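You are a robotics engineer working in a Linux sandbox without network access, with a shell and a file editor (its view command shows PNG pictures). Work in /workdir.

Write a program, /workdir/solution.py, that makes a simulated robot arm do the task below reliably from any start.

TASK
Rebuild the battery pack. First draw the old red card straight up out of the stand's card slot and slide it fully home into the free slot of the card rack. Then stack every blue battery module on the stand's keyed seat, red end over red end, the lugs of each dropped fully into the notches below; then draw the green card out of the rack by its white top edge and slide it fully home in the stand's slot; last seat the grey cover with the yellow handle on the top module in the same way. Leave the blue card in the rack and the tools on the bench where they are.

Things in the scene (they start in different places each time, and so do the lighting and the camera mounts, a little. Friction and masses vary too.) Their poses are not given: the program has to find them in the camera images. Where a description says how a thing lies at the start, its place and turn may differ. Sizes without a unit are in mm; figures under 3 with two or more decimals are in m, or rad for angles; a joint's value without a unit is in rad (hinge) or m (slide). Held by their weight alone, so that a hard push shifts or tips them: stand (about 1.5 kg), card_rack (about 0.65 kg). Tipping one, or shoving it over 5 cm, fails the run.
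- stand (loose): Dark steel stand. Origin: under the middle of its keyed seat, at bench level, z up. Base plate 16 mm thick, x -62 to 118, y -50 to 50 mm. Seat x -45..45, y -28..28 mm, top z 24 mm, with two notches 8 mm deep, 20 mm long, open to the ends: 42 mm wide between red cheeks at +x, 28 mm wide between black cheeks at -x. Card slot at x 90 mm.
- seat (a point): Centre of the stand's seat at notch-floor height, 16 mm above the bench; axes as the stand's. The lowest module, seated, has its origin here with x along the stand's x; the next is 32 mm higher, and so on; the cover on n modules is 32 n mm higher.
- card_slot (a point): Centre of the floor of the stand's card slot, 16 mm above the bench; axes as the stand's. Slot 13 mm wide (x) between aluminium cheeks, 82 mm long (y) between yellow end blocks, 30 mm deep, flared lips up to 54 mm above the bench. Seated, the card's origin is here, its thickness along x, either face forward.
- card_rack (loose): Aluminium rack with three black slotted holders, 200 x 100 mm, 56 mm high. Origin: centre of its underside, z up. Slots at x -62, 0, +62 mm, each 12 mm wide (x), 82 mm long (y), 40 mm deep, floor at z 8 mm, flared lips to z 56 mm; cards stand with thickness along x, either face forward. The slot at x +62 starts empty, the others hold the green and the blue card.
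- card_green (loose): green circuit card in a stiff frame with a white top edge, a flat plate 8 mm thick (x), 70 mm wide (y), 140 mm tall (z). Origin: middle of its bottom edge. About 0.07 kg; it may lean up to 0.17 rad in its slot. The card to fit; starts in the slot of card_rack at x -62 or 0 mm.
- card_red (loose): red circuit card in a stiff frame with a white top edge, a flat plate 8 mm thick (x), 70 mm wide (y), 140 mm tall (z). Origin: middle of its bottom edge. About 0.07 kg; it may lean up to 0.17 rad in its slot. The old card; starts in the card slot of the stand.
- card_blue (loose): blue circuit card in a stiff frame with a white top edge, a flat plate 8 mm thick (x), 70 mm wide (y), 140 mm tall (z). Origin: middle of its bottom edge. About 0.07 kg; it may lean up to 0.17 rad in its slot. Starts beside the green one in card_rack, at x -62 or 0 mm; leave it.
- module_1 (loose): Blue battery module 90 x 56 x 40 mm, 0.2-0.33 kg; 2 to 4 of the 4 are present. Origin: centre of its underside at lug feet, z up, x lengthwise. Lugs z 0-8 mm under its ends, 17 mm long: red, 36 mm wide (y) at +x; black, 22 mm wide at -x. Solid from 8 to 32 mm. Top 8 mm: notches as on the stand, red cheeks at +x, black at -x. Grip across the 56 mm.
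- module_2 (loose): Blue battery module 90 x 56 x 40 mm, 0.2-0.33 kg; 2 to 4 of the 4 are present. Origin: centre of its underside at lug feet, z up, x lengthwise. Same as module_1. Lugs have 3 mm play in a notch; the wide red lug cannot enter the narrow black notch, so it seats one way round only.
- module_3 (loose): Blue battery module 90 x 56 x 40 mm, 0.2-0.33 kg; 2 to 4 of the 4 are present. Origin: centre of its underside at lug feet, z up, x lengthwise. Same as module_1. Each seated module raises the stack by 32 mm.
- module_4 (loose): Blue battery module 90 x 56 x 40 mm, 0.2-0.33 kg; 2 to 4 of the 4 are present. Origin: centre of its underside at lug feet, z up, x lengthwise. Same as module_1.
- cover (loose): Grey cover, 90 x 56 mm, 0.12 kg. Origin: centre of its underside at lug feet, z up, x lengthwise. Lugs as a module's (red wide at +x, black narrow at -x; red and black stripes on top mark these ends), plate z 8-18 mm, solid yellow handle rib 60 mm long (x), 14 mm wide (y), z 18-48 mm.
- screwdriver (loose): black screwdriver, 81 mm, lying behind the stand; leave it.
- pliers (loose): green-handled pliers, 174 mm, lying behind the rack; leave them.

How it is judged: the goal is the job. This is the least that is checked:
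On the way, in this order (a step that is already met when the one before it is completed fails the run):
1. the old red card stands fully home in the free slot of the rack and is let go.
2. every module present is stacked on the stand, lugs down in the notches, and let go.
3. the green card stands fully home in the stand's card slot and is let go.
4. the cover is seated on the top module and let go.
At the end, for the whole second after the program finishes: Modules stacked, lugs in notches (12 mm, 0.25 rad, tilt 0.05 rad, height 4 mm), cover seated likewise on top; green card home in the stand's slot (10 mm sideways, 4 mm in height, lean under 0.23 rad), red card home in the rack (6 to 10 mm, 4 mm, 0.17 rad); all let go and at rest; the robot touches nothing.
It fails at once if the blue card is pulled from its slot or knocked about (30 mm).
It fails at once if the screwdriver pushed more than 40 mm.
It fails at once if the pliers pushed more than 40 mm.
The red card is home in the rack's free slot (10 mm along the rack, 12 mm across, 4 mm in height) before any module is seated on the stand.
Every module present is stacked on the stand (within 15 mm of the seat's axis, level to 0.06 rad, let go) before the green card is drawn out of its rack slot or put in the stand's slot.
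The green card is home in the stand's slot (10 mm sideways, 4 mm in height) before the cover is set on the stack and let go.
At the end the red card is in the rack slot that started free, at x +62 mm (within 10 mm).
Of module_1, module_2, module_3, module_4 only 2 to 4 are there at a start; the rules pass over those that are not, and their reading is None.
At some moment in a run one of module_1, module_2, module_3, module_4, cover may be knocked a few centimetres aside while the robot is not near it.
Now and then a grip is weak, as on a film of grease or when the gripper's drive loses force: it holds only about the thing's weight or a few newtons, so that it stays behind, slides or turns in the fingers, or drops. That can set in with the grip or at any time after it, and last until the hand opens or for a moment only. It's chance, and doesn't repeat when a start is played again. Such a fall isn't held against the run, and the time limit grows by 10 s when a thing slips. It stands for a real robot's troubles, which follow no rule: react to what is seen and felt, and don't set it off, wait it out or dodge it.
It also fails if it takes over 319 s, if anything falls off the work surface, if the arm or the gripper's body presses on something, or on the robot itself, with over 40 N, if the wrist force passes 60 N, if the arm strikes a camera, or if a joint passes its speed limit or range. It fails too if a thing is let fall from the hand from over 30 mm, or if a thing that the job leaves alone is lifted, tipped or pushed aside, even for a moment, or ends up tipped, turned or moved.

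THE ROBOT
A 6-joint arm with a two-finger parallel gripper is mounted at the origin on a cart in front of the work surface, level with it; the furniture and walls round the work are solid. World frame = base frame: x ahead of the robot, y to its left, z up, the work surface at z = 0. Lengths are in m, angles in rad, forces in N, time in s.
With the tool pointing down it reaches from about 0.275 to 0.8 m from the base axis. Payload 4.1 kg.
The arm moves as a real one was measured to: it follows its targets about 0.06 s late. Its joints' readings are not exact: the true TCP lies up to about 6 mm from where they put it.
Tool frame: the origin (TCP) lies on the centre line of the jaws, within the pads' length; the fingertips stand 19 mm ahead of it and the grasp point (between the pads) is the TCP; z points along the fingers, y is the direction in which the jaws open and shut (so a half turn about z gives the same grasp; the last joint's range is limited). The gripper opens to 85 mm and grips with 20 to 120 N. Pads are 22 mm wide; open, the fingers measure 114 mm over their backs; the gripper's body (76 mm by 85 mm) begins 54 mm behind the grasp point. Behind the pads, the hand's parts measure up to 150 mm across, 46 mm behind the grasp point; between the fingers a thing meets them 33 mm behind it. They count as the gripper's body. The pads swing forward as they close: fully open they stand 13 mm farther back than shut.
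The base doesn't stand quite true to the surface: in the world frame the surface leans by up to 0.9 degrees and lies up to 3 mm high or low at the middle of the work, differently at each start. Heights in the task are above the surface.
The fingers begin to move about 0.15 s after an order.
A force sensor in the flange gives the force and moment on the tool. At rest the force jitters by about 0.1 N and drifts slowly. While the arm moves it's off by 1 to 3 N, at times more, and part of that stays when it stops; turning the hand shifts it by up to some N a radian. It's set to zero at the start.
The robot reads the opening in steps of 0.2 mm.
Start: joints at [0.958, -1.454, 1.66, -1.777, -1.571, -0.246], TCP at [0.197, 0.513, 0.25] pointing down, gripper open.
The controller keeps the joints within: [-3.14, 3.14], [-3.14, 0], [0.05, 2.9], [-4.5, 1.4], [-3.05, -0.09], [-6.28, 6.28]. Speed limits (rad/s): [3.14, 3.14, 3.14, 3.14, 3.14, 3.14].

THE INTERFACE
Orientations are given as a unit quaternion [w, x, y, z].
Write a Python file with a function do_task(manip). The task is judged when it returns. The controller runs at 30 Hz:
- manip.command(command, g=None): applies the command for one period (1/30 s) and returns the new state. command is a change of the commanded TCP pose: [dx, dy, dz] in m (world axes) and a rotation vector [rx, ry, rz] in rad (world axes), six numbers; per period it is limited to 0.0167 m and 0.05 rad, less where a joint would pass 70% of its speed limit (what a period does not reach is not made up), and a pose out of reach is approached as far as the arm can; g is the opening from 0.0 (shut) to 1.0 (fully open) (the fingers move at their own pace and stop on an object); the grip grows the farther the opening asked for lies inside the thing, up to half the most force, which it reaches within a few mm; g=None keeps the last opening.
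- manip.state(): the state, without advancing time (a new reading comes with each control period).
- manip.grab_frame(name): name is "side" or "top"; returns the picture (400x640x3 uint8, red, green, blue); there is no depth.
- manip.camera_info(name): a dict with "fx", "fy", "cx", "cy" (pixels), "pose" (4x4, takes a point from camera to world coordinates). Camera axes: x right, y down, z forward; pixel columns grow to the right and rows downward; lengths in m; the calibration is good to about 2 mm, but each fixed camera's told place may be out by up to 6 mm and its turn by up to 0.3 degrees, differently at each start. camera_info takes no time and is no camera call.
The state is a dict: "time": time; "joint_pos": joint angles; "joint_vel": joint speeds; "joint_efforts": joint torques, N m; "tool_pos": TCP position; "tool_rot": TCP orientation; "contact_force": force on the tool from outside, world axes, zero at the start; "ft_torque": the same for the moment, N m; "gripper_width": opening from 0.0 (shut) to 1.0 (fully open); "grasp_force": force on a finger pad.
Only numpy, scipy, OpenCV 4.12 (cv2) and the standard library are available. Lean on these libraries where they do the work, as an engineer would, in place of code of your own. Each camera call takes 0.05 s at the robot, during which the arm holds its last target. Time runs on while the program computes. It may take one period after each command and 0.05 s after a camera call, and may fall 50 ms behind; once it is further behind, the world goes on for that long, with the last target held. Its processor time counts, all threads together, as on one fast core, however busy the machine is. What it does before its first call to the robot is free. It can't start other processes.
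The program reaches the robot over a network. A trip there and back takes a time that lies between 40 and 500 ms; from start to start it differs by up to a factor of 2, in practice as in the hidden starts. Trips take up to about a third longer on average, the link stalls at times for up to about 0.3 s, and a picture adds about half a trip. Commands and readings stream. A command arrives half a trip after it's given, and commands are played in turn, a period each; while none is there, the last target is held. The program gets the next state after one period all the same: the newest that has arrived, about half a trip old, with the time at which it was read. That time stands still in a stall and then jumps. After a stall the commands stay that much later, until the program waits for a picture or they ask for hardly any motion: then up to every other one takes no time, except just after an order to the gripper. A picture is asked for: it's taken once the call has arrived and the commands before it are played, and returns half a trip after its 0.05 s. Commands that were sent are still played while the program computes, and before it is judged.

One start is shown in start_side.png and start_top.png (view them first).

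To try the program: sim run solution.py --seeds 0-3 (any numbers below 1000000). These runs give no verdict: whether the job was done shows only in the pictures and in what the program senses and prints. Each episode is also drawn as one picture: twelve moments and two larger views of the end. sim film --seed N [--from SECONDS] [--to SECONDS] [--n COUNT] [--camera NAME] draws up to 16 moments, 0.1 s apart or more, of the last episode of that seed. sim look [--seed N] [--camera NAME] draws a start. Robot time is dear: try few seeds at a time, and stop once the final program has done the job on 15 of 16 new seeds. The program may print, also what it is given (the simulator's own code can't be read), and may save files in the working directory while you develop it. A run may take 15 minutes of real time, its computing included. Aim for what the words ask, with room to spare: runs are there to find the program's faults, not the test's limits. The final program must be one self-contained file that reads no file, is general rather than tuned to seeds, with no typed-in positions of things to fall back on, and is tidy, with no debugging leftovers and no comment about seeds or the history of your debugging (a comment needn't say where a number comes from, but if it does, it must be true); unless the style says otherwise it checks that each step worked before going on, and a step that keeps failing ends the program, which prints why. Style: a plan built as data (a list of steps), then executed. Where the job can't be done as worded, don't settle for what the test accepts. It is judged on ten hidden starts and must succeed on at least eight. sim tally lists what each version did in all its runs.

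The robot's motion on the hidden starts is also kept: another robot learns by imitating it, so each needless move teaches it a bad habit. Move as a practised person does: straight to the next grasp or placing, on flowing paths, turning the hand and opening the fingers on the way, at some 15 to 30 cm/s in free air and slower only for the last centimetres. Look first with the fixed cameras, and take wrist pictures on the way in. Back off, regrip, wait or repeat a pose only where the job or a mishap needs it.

View /workdir/start_side.png

View /workdir/start_top.png

```bash
cd /workdir; ls -la; sim --help; sim run --help; sim look --help; sim film --help; nproc; python3 -V; python3 -c "import scipy, numpy; print(scipy.__version__, numpy.__version__)"; pip list 2>/dev/null
```

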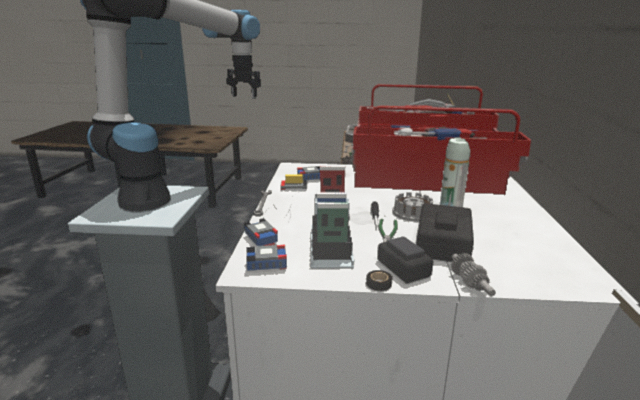

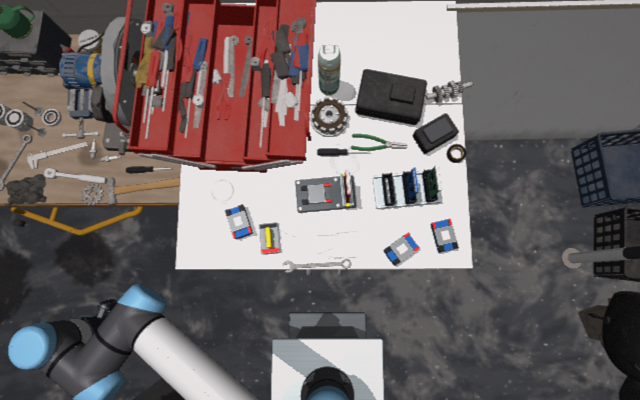

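```text
total 772
drwxr-xr-x  3 agent agent   4096 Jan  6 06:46 .
drwxr-xr-x 23 root  root    4096 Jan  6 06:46 ..
drwxr-xr-x  2 agent agent   4096 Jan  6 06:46 pics
-rw-r--r--  1 agent agent 419760 Jan  1  1970 start_side.png
-rw-r--r--  1 agent agent 353377 Jan  1  1970 start_top.png
usage: sim [-h] {run,look,film,tally} ...

positional arguments:
  {run,look,film,tally}

options:
  -h, --help            show this help message and exit
usage: sim run [-h] [--seeds SEEDS] [--film] program

positional arguments:
  program

options:
  -h, --help     show this help message and exit
  --seeds SEEDS
  --film
usage: sim look [-h] [--seed SEED] [--camera CAMERA]

options:
  -h, --help       show this help message and exit
  --seed SEED
  --camera CAMERA
usage: sim film [-h] [--seed SEED] [--from START] [--to STOP] [--n N]
                [--camera CAMERA]

options:
  -h, --help       show this help message and exit
  --seed SEED
  --from START
  --to STOP
  --n N
  --camera CAMERA
4
Python 3.13.15
1.16.1 2.3.5
```

```bash
cd /workdir; ls pics; for s in 0 1; do sim look --seed $s; done; sim look --seed 2 --camera top; sim tally; ls -la pics; python3 -c "
import cv2
for n in ['top','side']:
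    im=cv2.imread(f'start_{n}.png'); print(im.shape)
im=cv2.imread('start_top.png')[130:290,190:480]
cv2.imwrite('/tmp/a.png',cv2.resize(im,None,fx=5,fy=5,interpolation=cv2.INTER_CUBIC))
im=cv2.imread('start_side.png')[150:300,220:440]
cv2.imwrite('/tmp/b.png',cv2.resize(im,None,fx=6,fy=6,interpolation=cv2.INTER_CUBIC))
"
```

View /tmp/a.png

View /tmp/b.png

```text
picture: /workdir/pics/look_1.png
picture: /workdir/pics/look_2.png
picture: /workdir/pics/look_3.png
no runs yet
total 1188
drwxr-xr-x 2 agent agent   4096 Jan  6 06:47 .
drwxr-xr-x 3 agent agent   4096 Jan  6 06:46 ..
-rw-r--r-- 1 agent agent 420530 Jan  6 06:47 look_1.png
-rw-r--r-- 1 agent agent 420352 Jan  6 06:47 look_2.png
-rw-r--r-- 1 agent agent 361725 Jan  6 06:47 look_3.png
(400, 640, 3)
(400, 640, 3)
```

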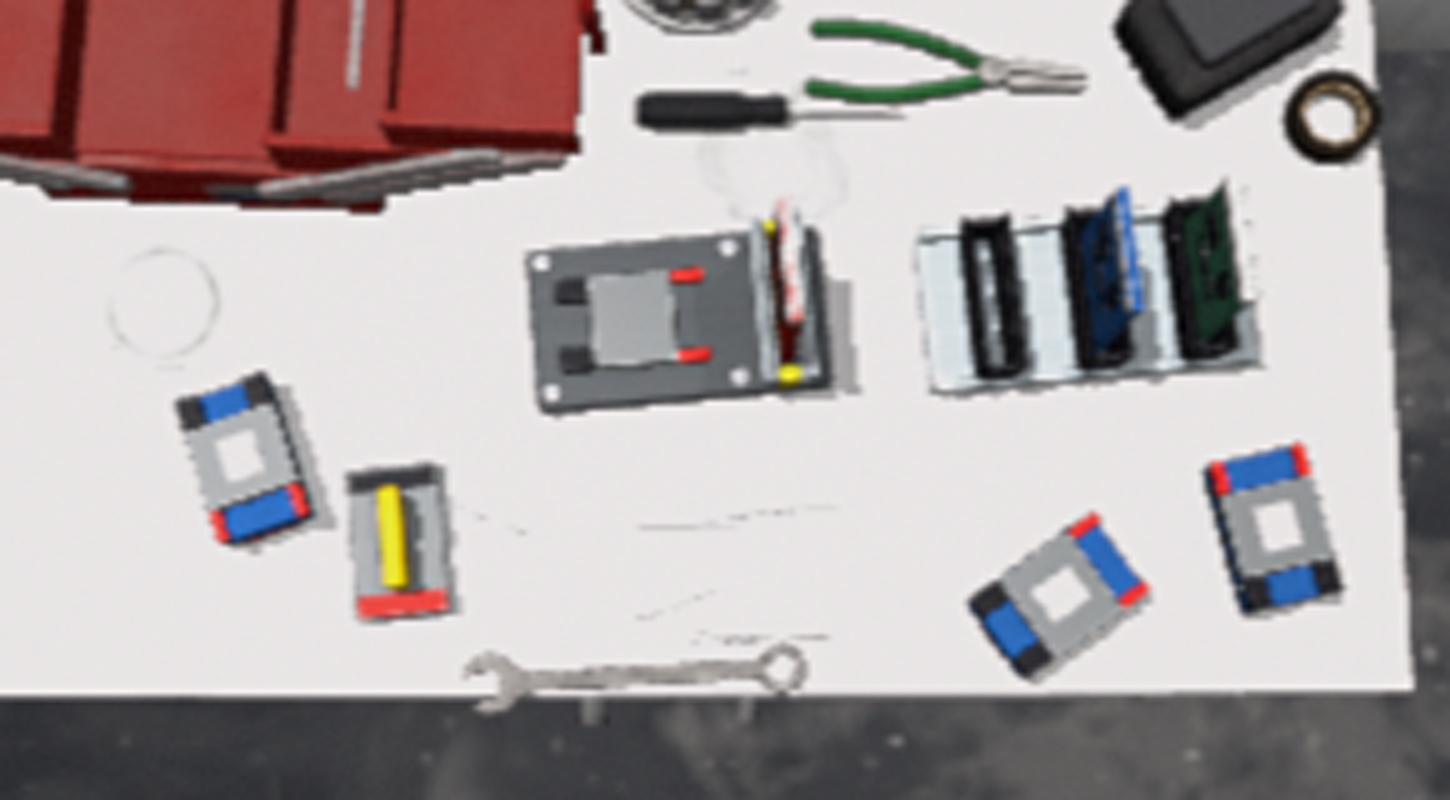

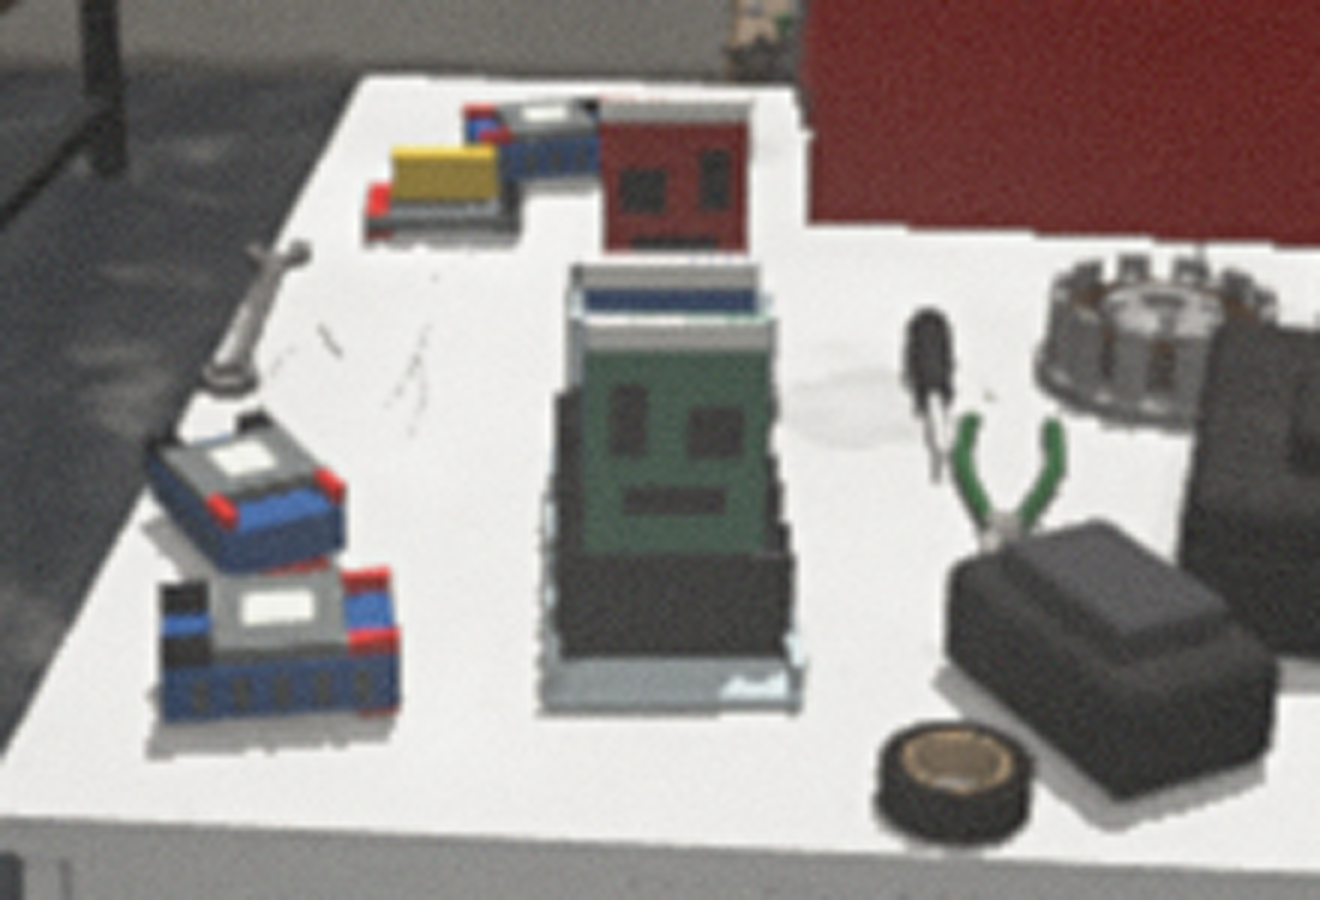

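```bash
cd /workdir; mkdir -p dev data; cat > dev/cap.py <<'E'
import numpy as np, cv2, time, os, pickle
def do_task(manip):
    s=manip.state(); print(s)
    out={'state':s}
    for n in ['top','side']:
        out[n+'_info']=manip.camera_info(n)
        out[n]=[]
        for k in range(2):
            t=manip.state()['time']
            out[n].append(manip.grab_frame(n))
            print(n, t, manip.state()['time'])
    print(out['top_info'],out['side_info'])
    k=0
    while os.path.exists(f'/workdir/data/cap{k}.pkl'): k+=1
    pickle.dump(out,open(f'/workdir/data/cap{k}.pkl','wb'))
    print('saved',k, os.getcwd())
E
time sim run dev/cap.py --seeds 0-1; ls data pics
```

View /workdir/pics/look_3.png

```text
seed 0: ran (1.94 s)
  peaks (forces smoothed over 0.04 s; joint_speed as a share of its limit): {'wrist_N': 0.03, 'joint_speed': 0.0}
  printed:
    {'time': 0.0, 'joint_pos': array([ 0.957876, -1.453512,  1.660032, -1.777296, -1.5708  , -0.246144]), 'joint_vel': array([ 1.60755460e-03, -8.63461028e-04, -3.47608143e-03, -1.60751990e-03,
           -2.51063746e-03, -9.66918680e-05]), 'joint_efforts': array([-3.93124059e-02, -2.82040047e+01, -2.26323730e+01, -2.51364627e+00,
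           -8.78328649e-03,  1.88552802e-03]), 'tool_pos': array([0.19723361, 0.51338741, 0.25029665]), 'tool_rot': array([ 5.26248085e-06,  8.24199017e-01,  5.66300256e-01, -8.88673460e-06]), 'contact_force': array([0., 0., 0.]), 'ft_torque': array([-9.06042205e-05, -1.27483033e-03,  7.71158123e-04]), 'grasp_force': 0.0, 'gripper_width': 1.0001405152224825}
    top 0.0 0.1167
    top 0.1167 0.2583
    side 0.2583 0.45
    side 0.45 0.6083
    {'fx': 449.500278808802, 'fy': 449.500278808802, 'cx': 320.0532693843363, 'cy': 198.6071176190696, 'pose': array([[ 0.00259218, -0.98401735,  0.17805373,  0.34514137],
           [-0.99997866, -0.00148292,  0.00636268,  0.0166451 ],
           [-0.00599694, -0.17806642, -0.9840002 ,  1.3409114 ],
           [ 0.        ,  0.        ,  0.        ,  1.        ]])} {'fx': 437.07874901329023, 'fy': 437.07874901329023, 'cx': 325.6180001995095, 'cy': 198.4030987189831, 'pose': array([[ 0.99869554, -0.00430041, -0.05087944,  0.62669122],
           [ 0.04637473, -0.34060378,  0.93906254, -1.226957  ],
           [-0.02136808, -0.94019709, -0.33996005,  0.49501899],
           [ 0.        ,  0.        ,  0.        ,  1.        ]])}
    saved 1 /workdir
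seed 1: ran (1.91 s)
  peaks (forces smoothed over 0.04 s; joint_speed as a share of its limit): {'wrist_N': 0.02, 'joint_speed': 0.0}
  printed:
    {'time': 0.0, 'joint_pos': array([ 0.9579  , -1.453488,  1.660008, -1.77732 , -1.570788, -0.246084]), 'joint_vel': array([-0.00064971,  0.00016429, -0.00252777,  0.00011418,  0.00334388,
            0.00306278]), 'joint_efforts': array([-4.02807577e-01, -2.76443347e+01, -2.27149176e+01, -2.53646362e+00,
           -1.11211519e-02,  4.29118836e-03]), 'tool_pos': array([0.19722813, 0.51340718, 0.25029786]), 'tool_rot': array([-4.54242811e-06,  8.24209210e-01,  5.66285421e-01,  2.70802682e-07]), 'contact_force': array([0., 0., 0.]), 'ft_torque': array([0.01477601, 0.0098501 , 0.00556776]), 'grasp_force': 0.0, 'gripper_width': 1.0001405152224825}
    top 0.0 0.1167
    top 0.1167 0.2583
    side 0.2583 0.4167
    side 0.4167 0.575
    {'fx': 449.500278808802, 'fy': 449.500278808802, 'cx': 320.0532693843363, 'cy': 198.6071176190696, 'pose': array([[-0.01903876, -0.98970983,  0.14181671,  0.36114849],
           [-0.99980702,  0.01815917, -0.00749401,  0.01824549],
           [ 0.00484162, -0.14193201, -0.98986457,  1.33613382],
           [ 0.        ,  0.        ,  0.        ,  1.        ]])} {'fx': 437.07874901329023, 'fy': 437.07874901329023, 'cx': 325.6180001995095, 'cy': 198.4030987189831, 'pose': array([[ 0.99771324,  0.00244263, -0.06754494,  0.6506824 ],
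           [ 0.0634139 , -0.37962439,  0.92296479, -1.21735633],
           [-0.02338724, -0.92513748, -0.37891118,  0.52576284],
           [ 0.        ,  0.        ,  0.        ,  1.        ]])}
    saved 0 /workdir
2 run
data:
cap0.pkl
cap1.pkl

pics:
look_1.png
look_2.png
look_3.png

real	0m4.607s
user	0m0.025s
sys	0m0.004s
```

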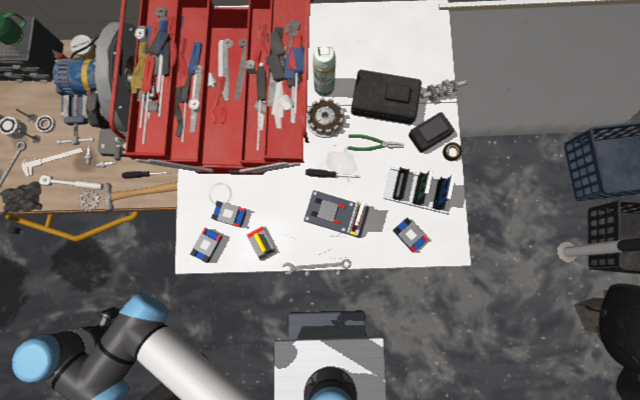

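```bash
cd /workdir; rm data/*; cat > dev/cap.py <<'E'
import numpy as np, cv2, time, os, pickle
def do_task(manip):
    s=manip.state()
    out={'state':s}
    ts=[]
    for n in ['top','side']:
        out[n+'_info']=manip.camera_info(n)
        out[n]=[]
        for k in range(2):
            out[n].append(manip.grab_frame(n)); ts.append(manip.state()['time'])
    key='%06d'%int(abs(out['top_info']['pose'][0,3])*1e6)
    pickle.dump(out,open(f'/workdir/data/cap_{key}.pkl','wb'))
    print('KEY',key,ts)
E
sim run dev/cap.py --seeds 0-15 > /tmp/cap.log; grep -E "seed|KEY" /tmp/cap.log | paste - - ; python3 - <<'E'
import re,os
t=open('/tmp/cap.log').read()
for s,k in re.findall(r'seed (\d+):.*?KEY (\d+)',t,re.S):
    os.rename(f'/workdir/data/cap_{k}.pkl',f'/workdir/data/s{s}.pkl')
import pickle,cv2,numpy as np
D=[pickle.load(open(f'/workdir/data/s{i}.pkl','rb')) for i in range(16)]
T=[cv2.resize(d['top'][0][130:300,160:490,::-1],None,fx=1.5,fy=1.5,interpolation=cv2.INTER_CUBIC) for d in D]
cv2.imwrite('/tmp/a.png',np.vstack([np.hstack(T[i*4:i*4+4]) for i in range(4)]))
T=[cv2.resize(d['side'][0][130:320,200:440,::-1],None,fx=2,fy=2,interpolation=cv2.INTER_CUBIC) for d in D]
cv2.imwrite('/tmp/b.png',np.vstack([np.hstack(T[i*4:i*4+4]) for i in range(4)]))
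for d in D: print(d['top_info']['pose'][:3,3].round(3), d['side_info']['pose'][:3,3].round(3), (d['top'][0].astype(float)-d['top'][1]).std(),(d['side'][0].astype(float)-d['side'][1]).std(), d['top_info']['fx'])
E
```

View /tmp/a.png

View /tmp/b.png

```text
seed 0: ran (1.94 s)	    KEY 345141 [0.1167, 0.2583, 0.45, 0.6083]
seed 1: ran (1.91 s)	    KEY 361148 [0.1167, 0.2583, 0.4167, 0.575]
seed 2: ran (2.01 s)	    KEY 327247 [0.2167, 0.375, 0.525, 0.675]
seed 3: ran (2.04 s)	    KEY 325923 [0.1333, 0.3167, 0.5083, 0.7]
seed 4: ran (1.9 s)	    KEY 358498 [0.1167, 0.275, 0.425, 0.5667]
seed 5: ran (2.17 s)	    KEY 321559 [0.1167, 0.475, 0.6417, 0.825]
seed 6: ran (1.92 s)	    KEY 343539 [0.1167, 0.275, 0.425, 0.575]
seed 7: ran (1.86 s)	    KEY 336538 [0.1083, 0.2583, 0.3917, 0.525]
seed 8: ran (2.12 s)	    KEY 327111 [0.1583, 0.35, 0.575, 0.7667]
seed 9: ran (2.08 s)	    KEY 332477 [0.15, 0.3333, 0.5333, 0.725]
seed 10: ran (1.93 s)	    KEY 347720 [0.125, 0.275, 0.425, 0.6]
seed 11: ran (1.9 s)	    KEY 314337 [0.1083, 0.2583, 0.425, 0.5583]
seed 12: ran (1.98 s)	    KEY 312342 [0.125, 0.3, 0.4583, 0.6417]
seed 13: ran (1.9 s)	    KEY 356623 [0.125, 0.2667, 0.425, 0.5667]
seed 14: ran (2.0 s)	    KEY 311705 [0.1417, 0.3167, 0.4833, 0.65]
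seed 15: ran (1.94 s)	    KEY 321110 [0.1417, 0.2833, 0.45, 0.6]
[0.345 0.017 1.341] [ 0.627 -1.227  0.495] 1.4980213356003962 3.8218629942136397 449.500278808802
[0.361 0.018 1.336] [ 0.651 -1.217  0.526] 1.7217561806760977 3.7014116584009984 449.500278808802
[ 0.327 -0.005  1.361] [ 0.648 -1.228  0.508] 1.1784053545382525 4.039033084877544 449.500278808802
[0.326 0.003 1.352] [ 0.619 -1.228  0.511] 1.1866209602726094 3.944855419066972 449.500278808802
[0.358 0.019 1.335] [ 0.638 -1.215  0.532] 1.540048812686562 3.9088357914254748 449.500278808802
[ 0.322 -0.002  1.359] [ 0.655 -1.234  0.495] 1.5402809115060234 4.345613438562473 449.500278808802
[ 0.344 -0.007  1.366] [ 0.635 -1.229  0.525] 1.3641617999500173 3.8413732457398533 449.500278808802
[0.337 0.01  1.33 ] [ 0.625 -1.248  0.483] 1.2878088347586925 4.07540978863546 449.500278808802
[0.327 0.024 1.353] [ 0.658 -1.214  0.52 ] 1.2640433271462792 3.8477659540812885 449.500278808802
[0.332 0.018 1.359] [ 0.651 -1.24   0.515] 1.2165443948356558 3.9449875963440193 449.500278808802
[0.348 0.004 1.368] [ 0.646 -1.205  0.496] 1.312882370671611 3.443313779693309 449.500278808802
[0.314 0.021 1.327] [ 0.629 -1.223  0.511] 1.4847428908049332 3.4871137251543374 449.500278808802
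[0.312 0.018 1.362] [ 0.644 -1.231  0.533] 1.3983414526975335 4.215933841591593 449.500278808802
[ 0.357 -0.004  1.342] [ 0.658 -1.243  0.501] 1.242657720200692 3.9169616795165356 449.500278808802
[0.312 0.019 1.33 ] [ 0.656 -1.206  0.514] 1.1847132442701147 3.8141808323882773 449.500278808802
[ 0.321 -0.015  1.327] [ 0.658 -1.245  0.504] 1.427786138538928 4.13192706748177 449.500278808802
```

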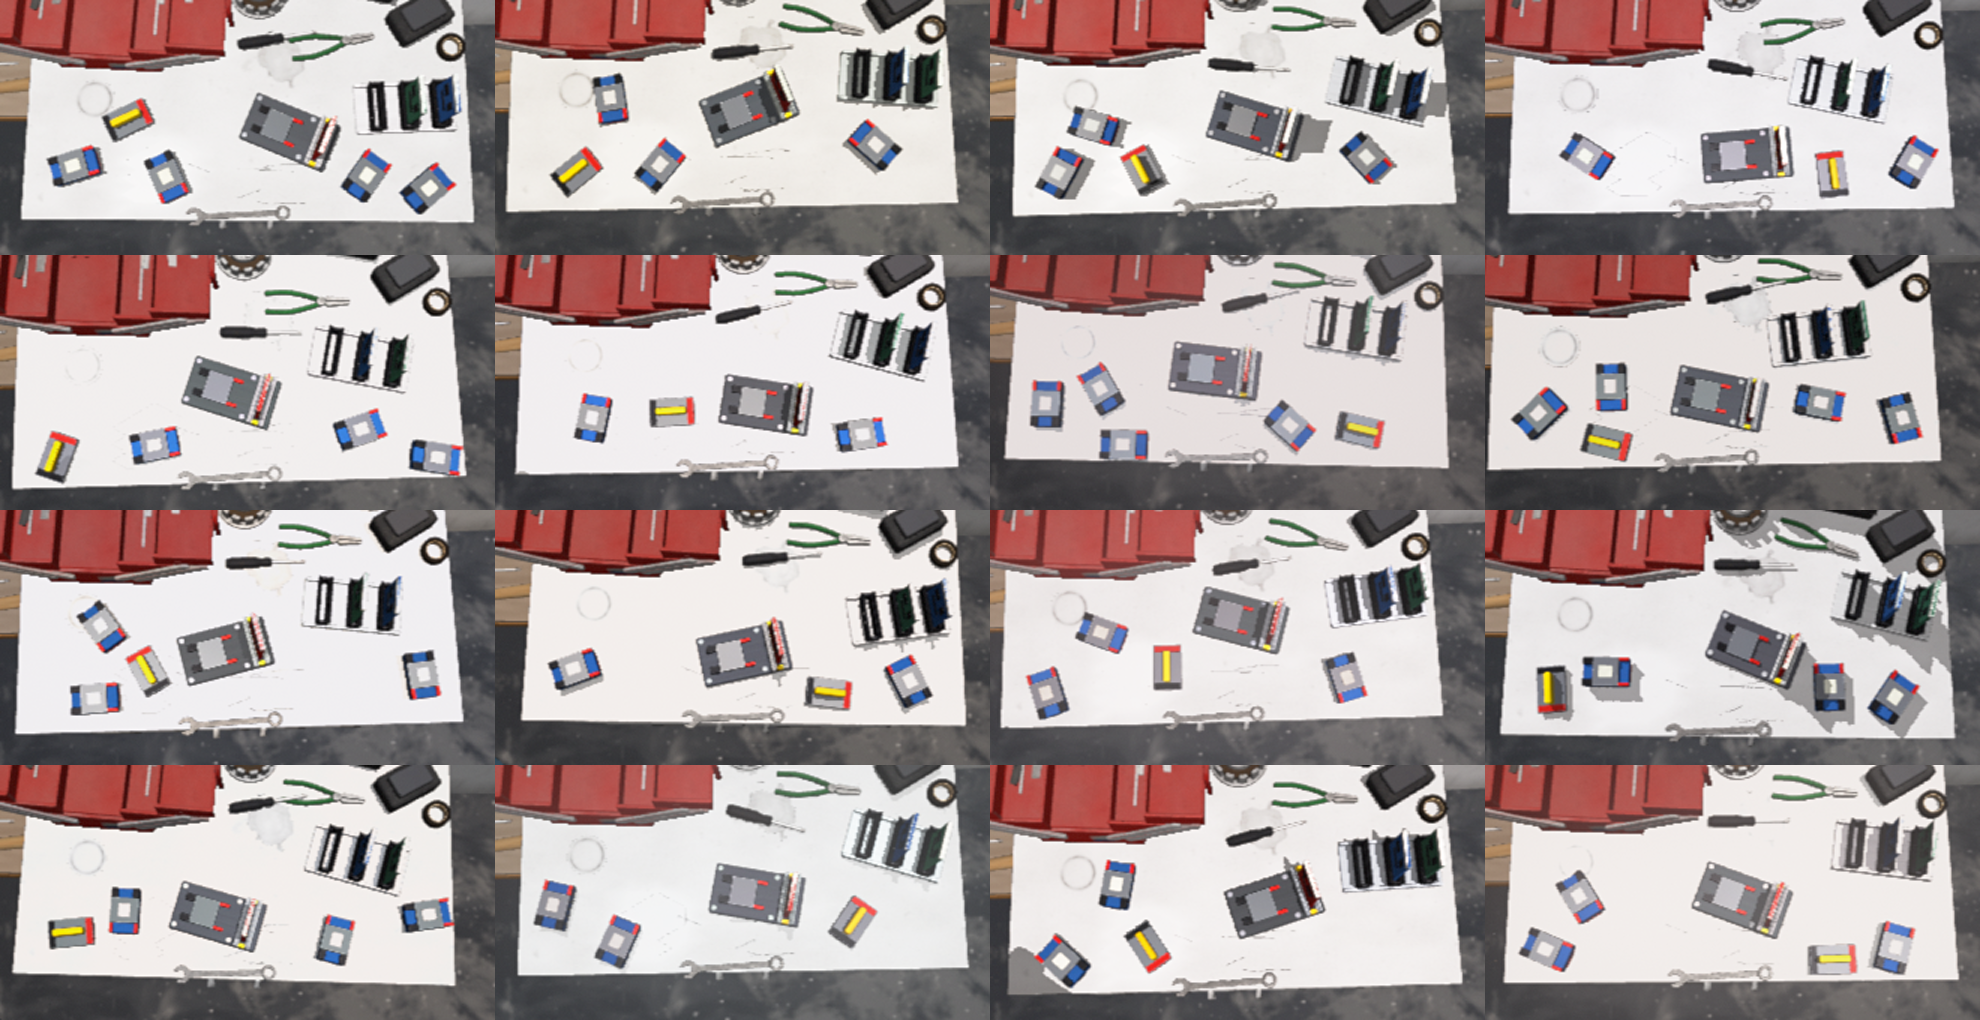

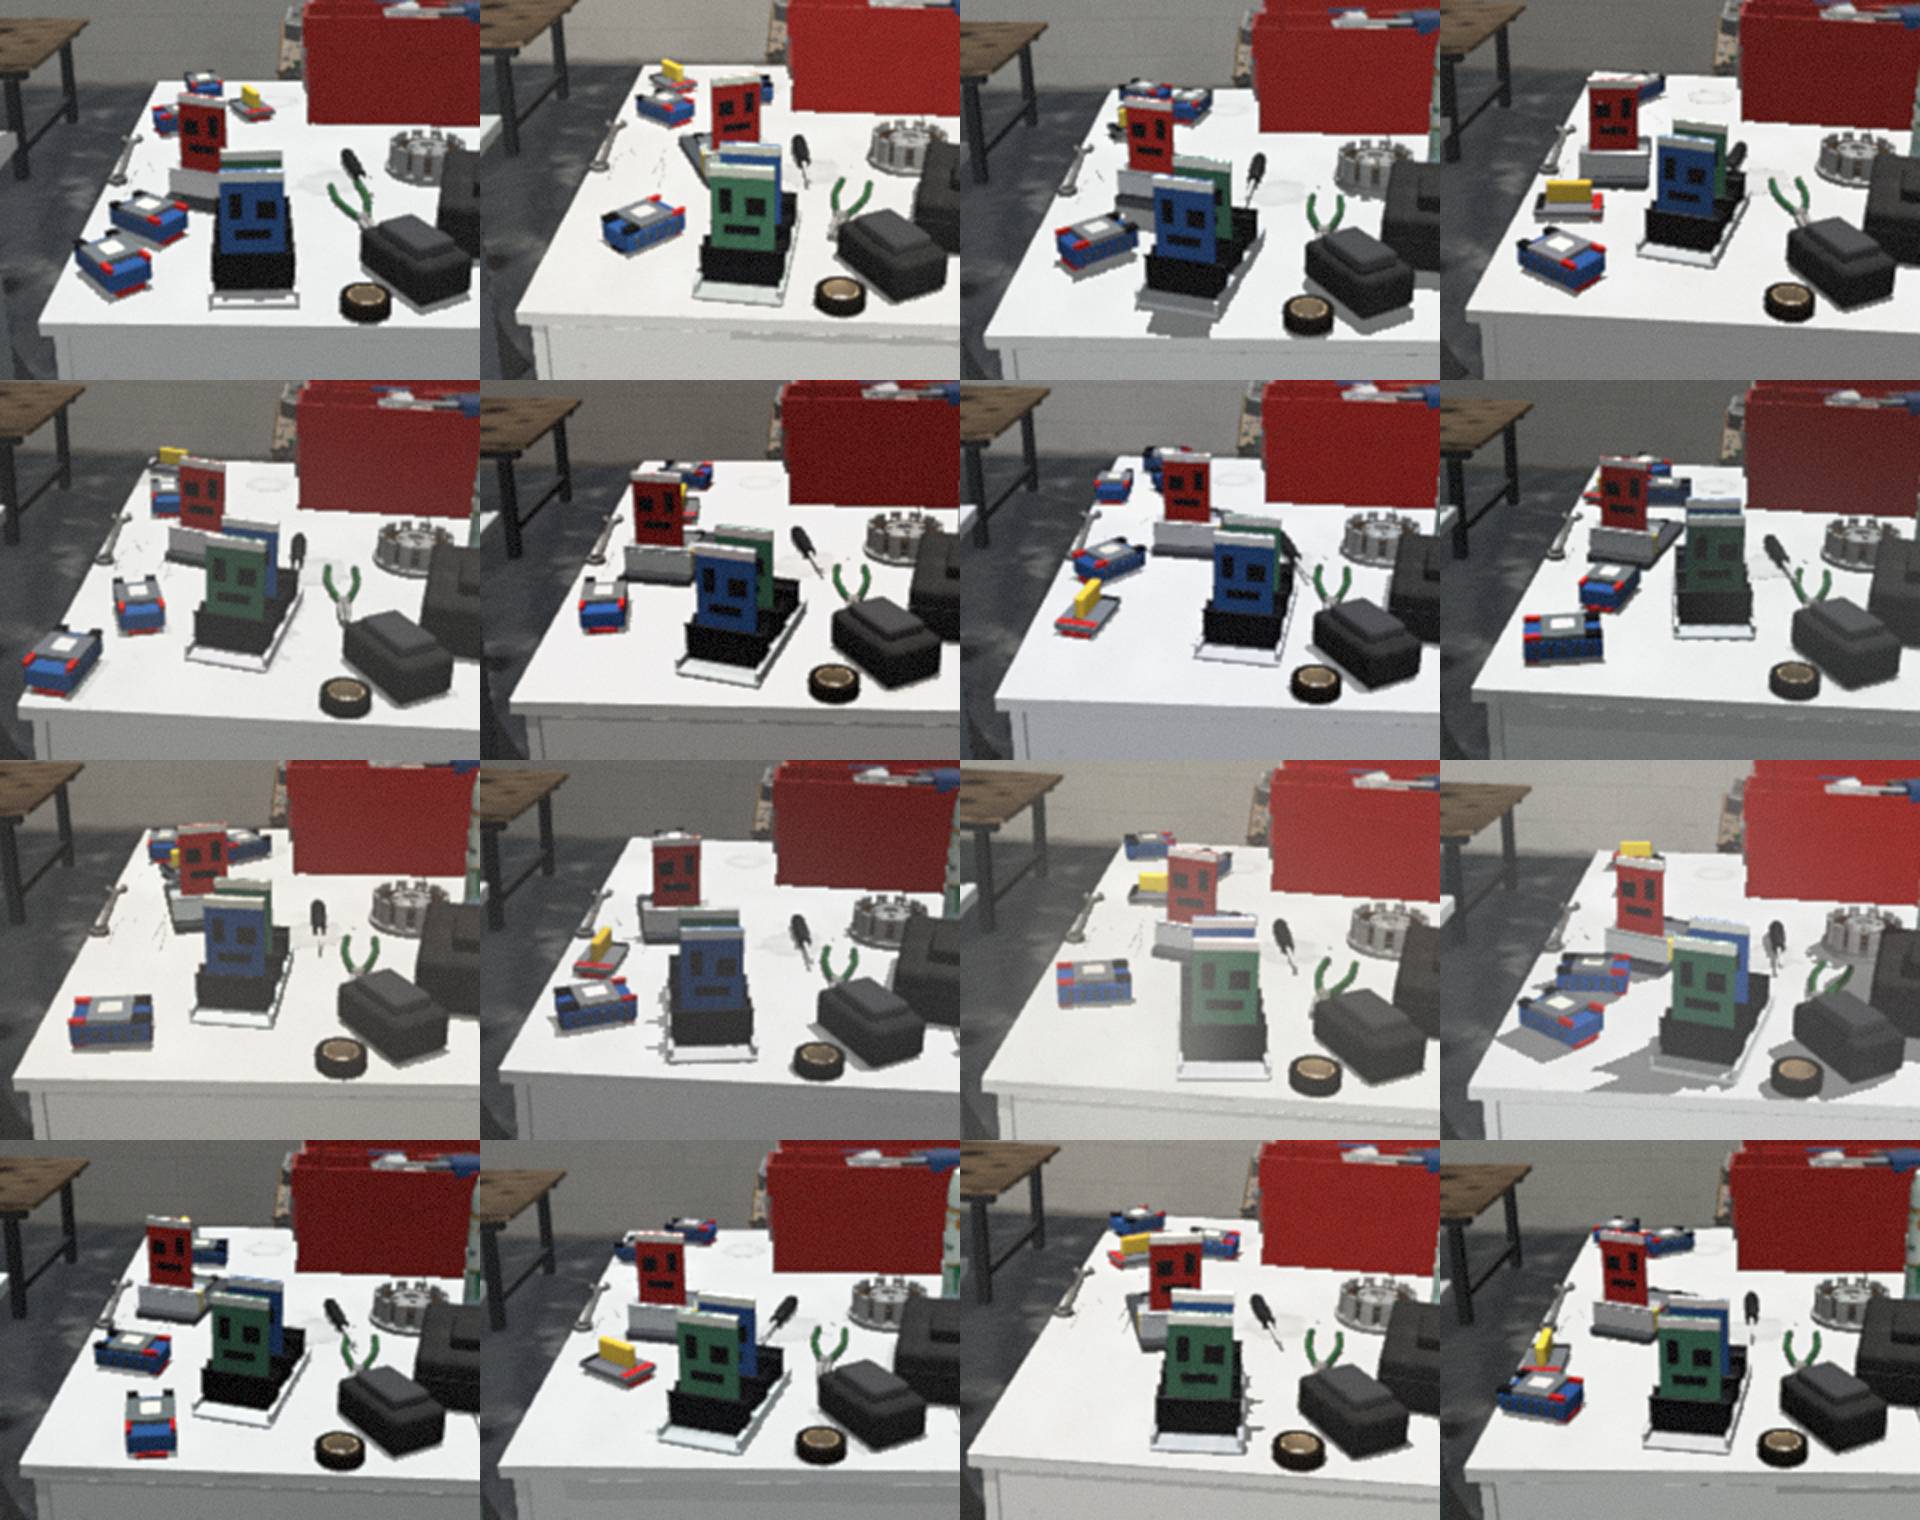

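```bash
cd /workdir; python3 - <<'E'
import pickle,cv2,numpy as np
D=[pickle.load(open(f'/workdir/data/s{i}.pkl','rb')) for i in range(16)]
def z(i,n,x0,y0,w,h,f):
    im=np.mean(D[i][n],0).astype(np.uint8)
    return cv2.resize(im[y0:y0+h,x0:x0+w,::-1],None,fx=f,fy=f,interpolation=cv2.INTER_NEAREST)
cv2.imwrite('/tmp/a.png',np.vstack([z(3,'top',295,160,175,110,10),z(6,'top',275,150,175,100,10)]))
cv2.imwrite('/tmp/b.png',np.hstack([z(3,'side',230,160,125,130,8),z(5,'side',230,170,125,130,8)]))
E
```

View /tmp/a.png

View /tmp/b.png

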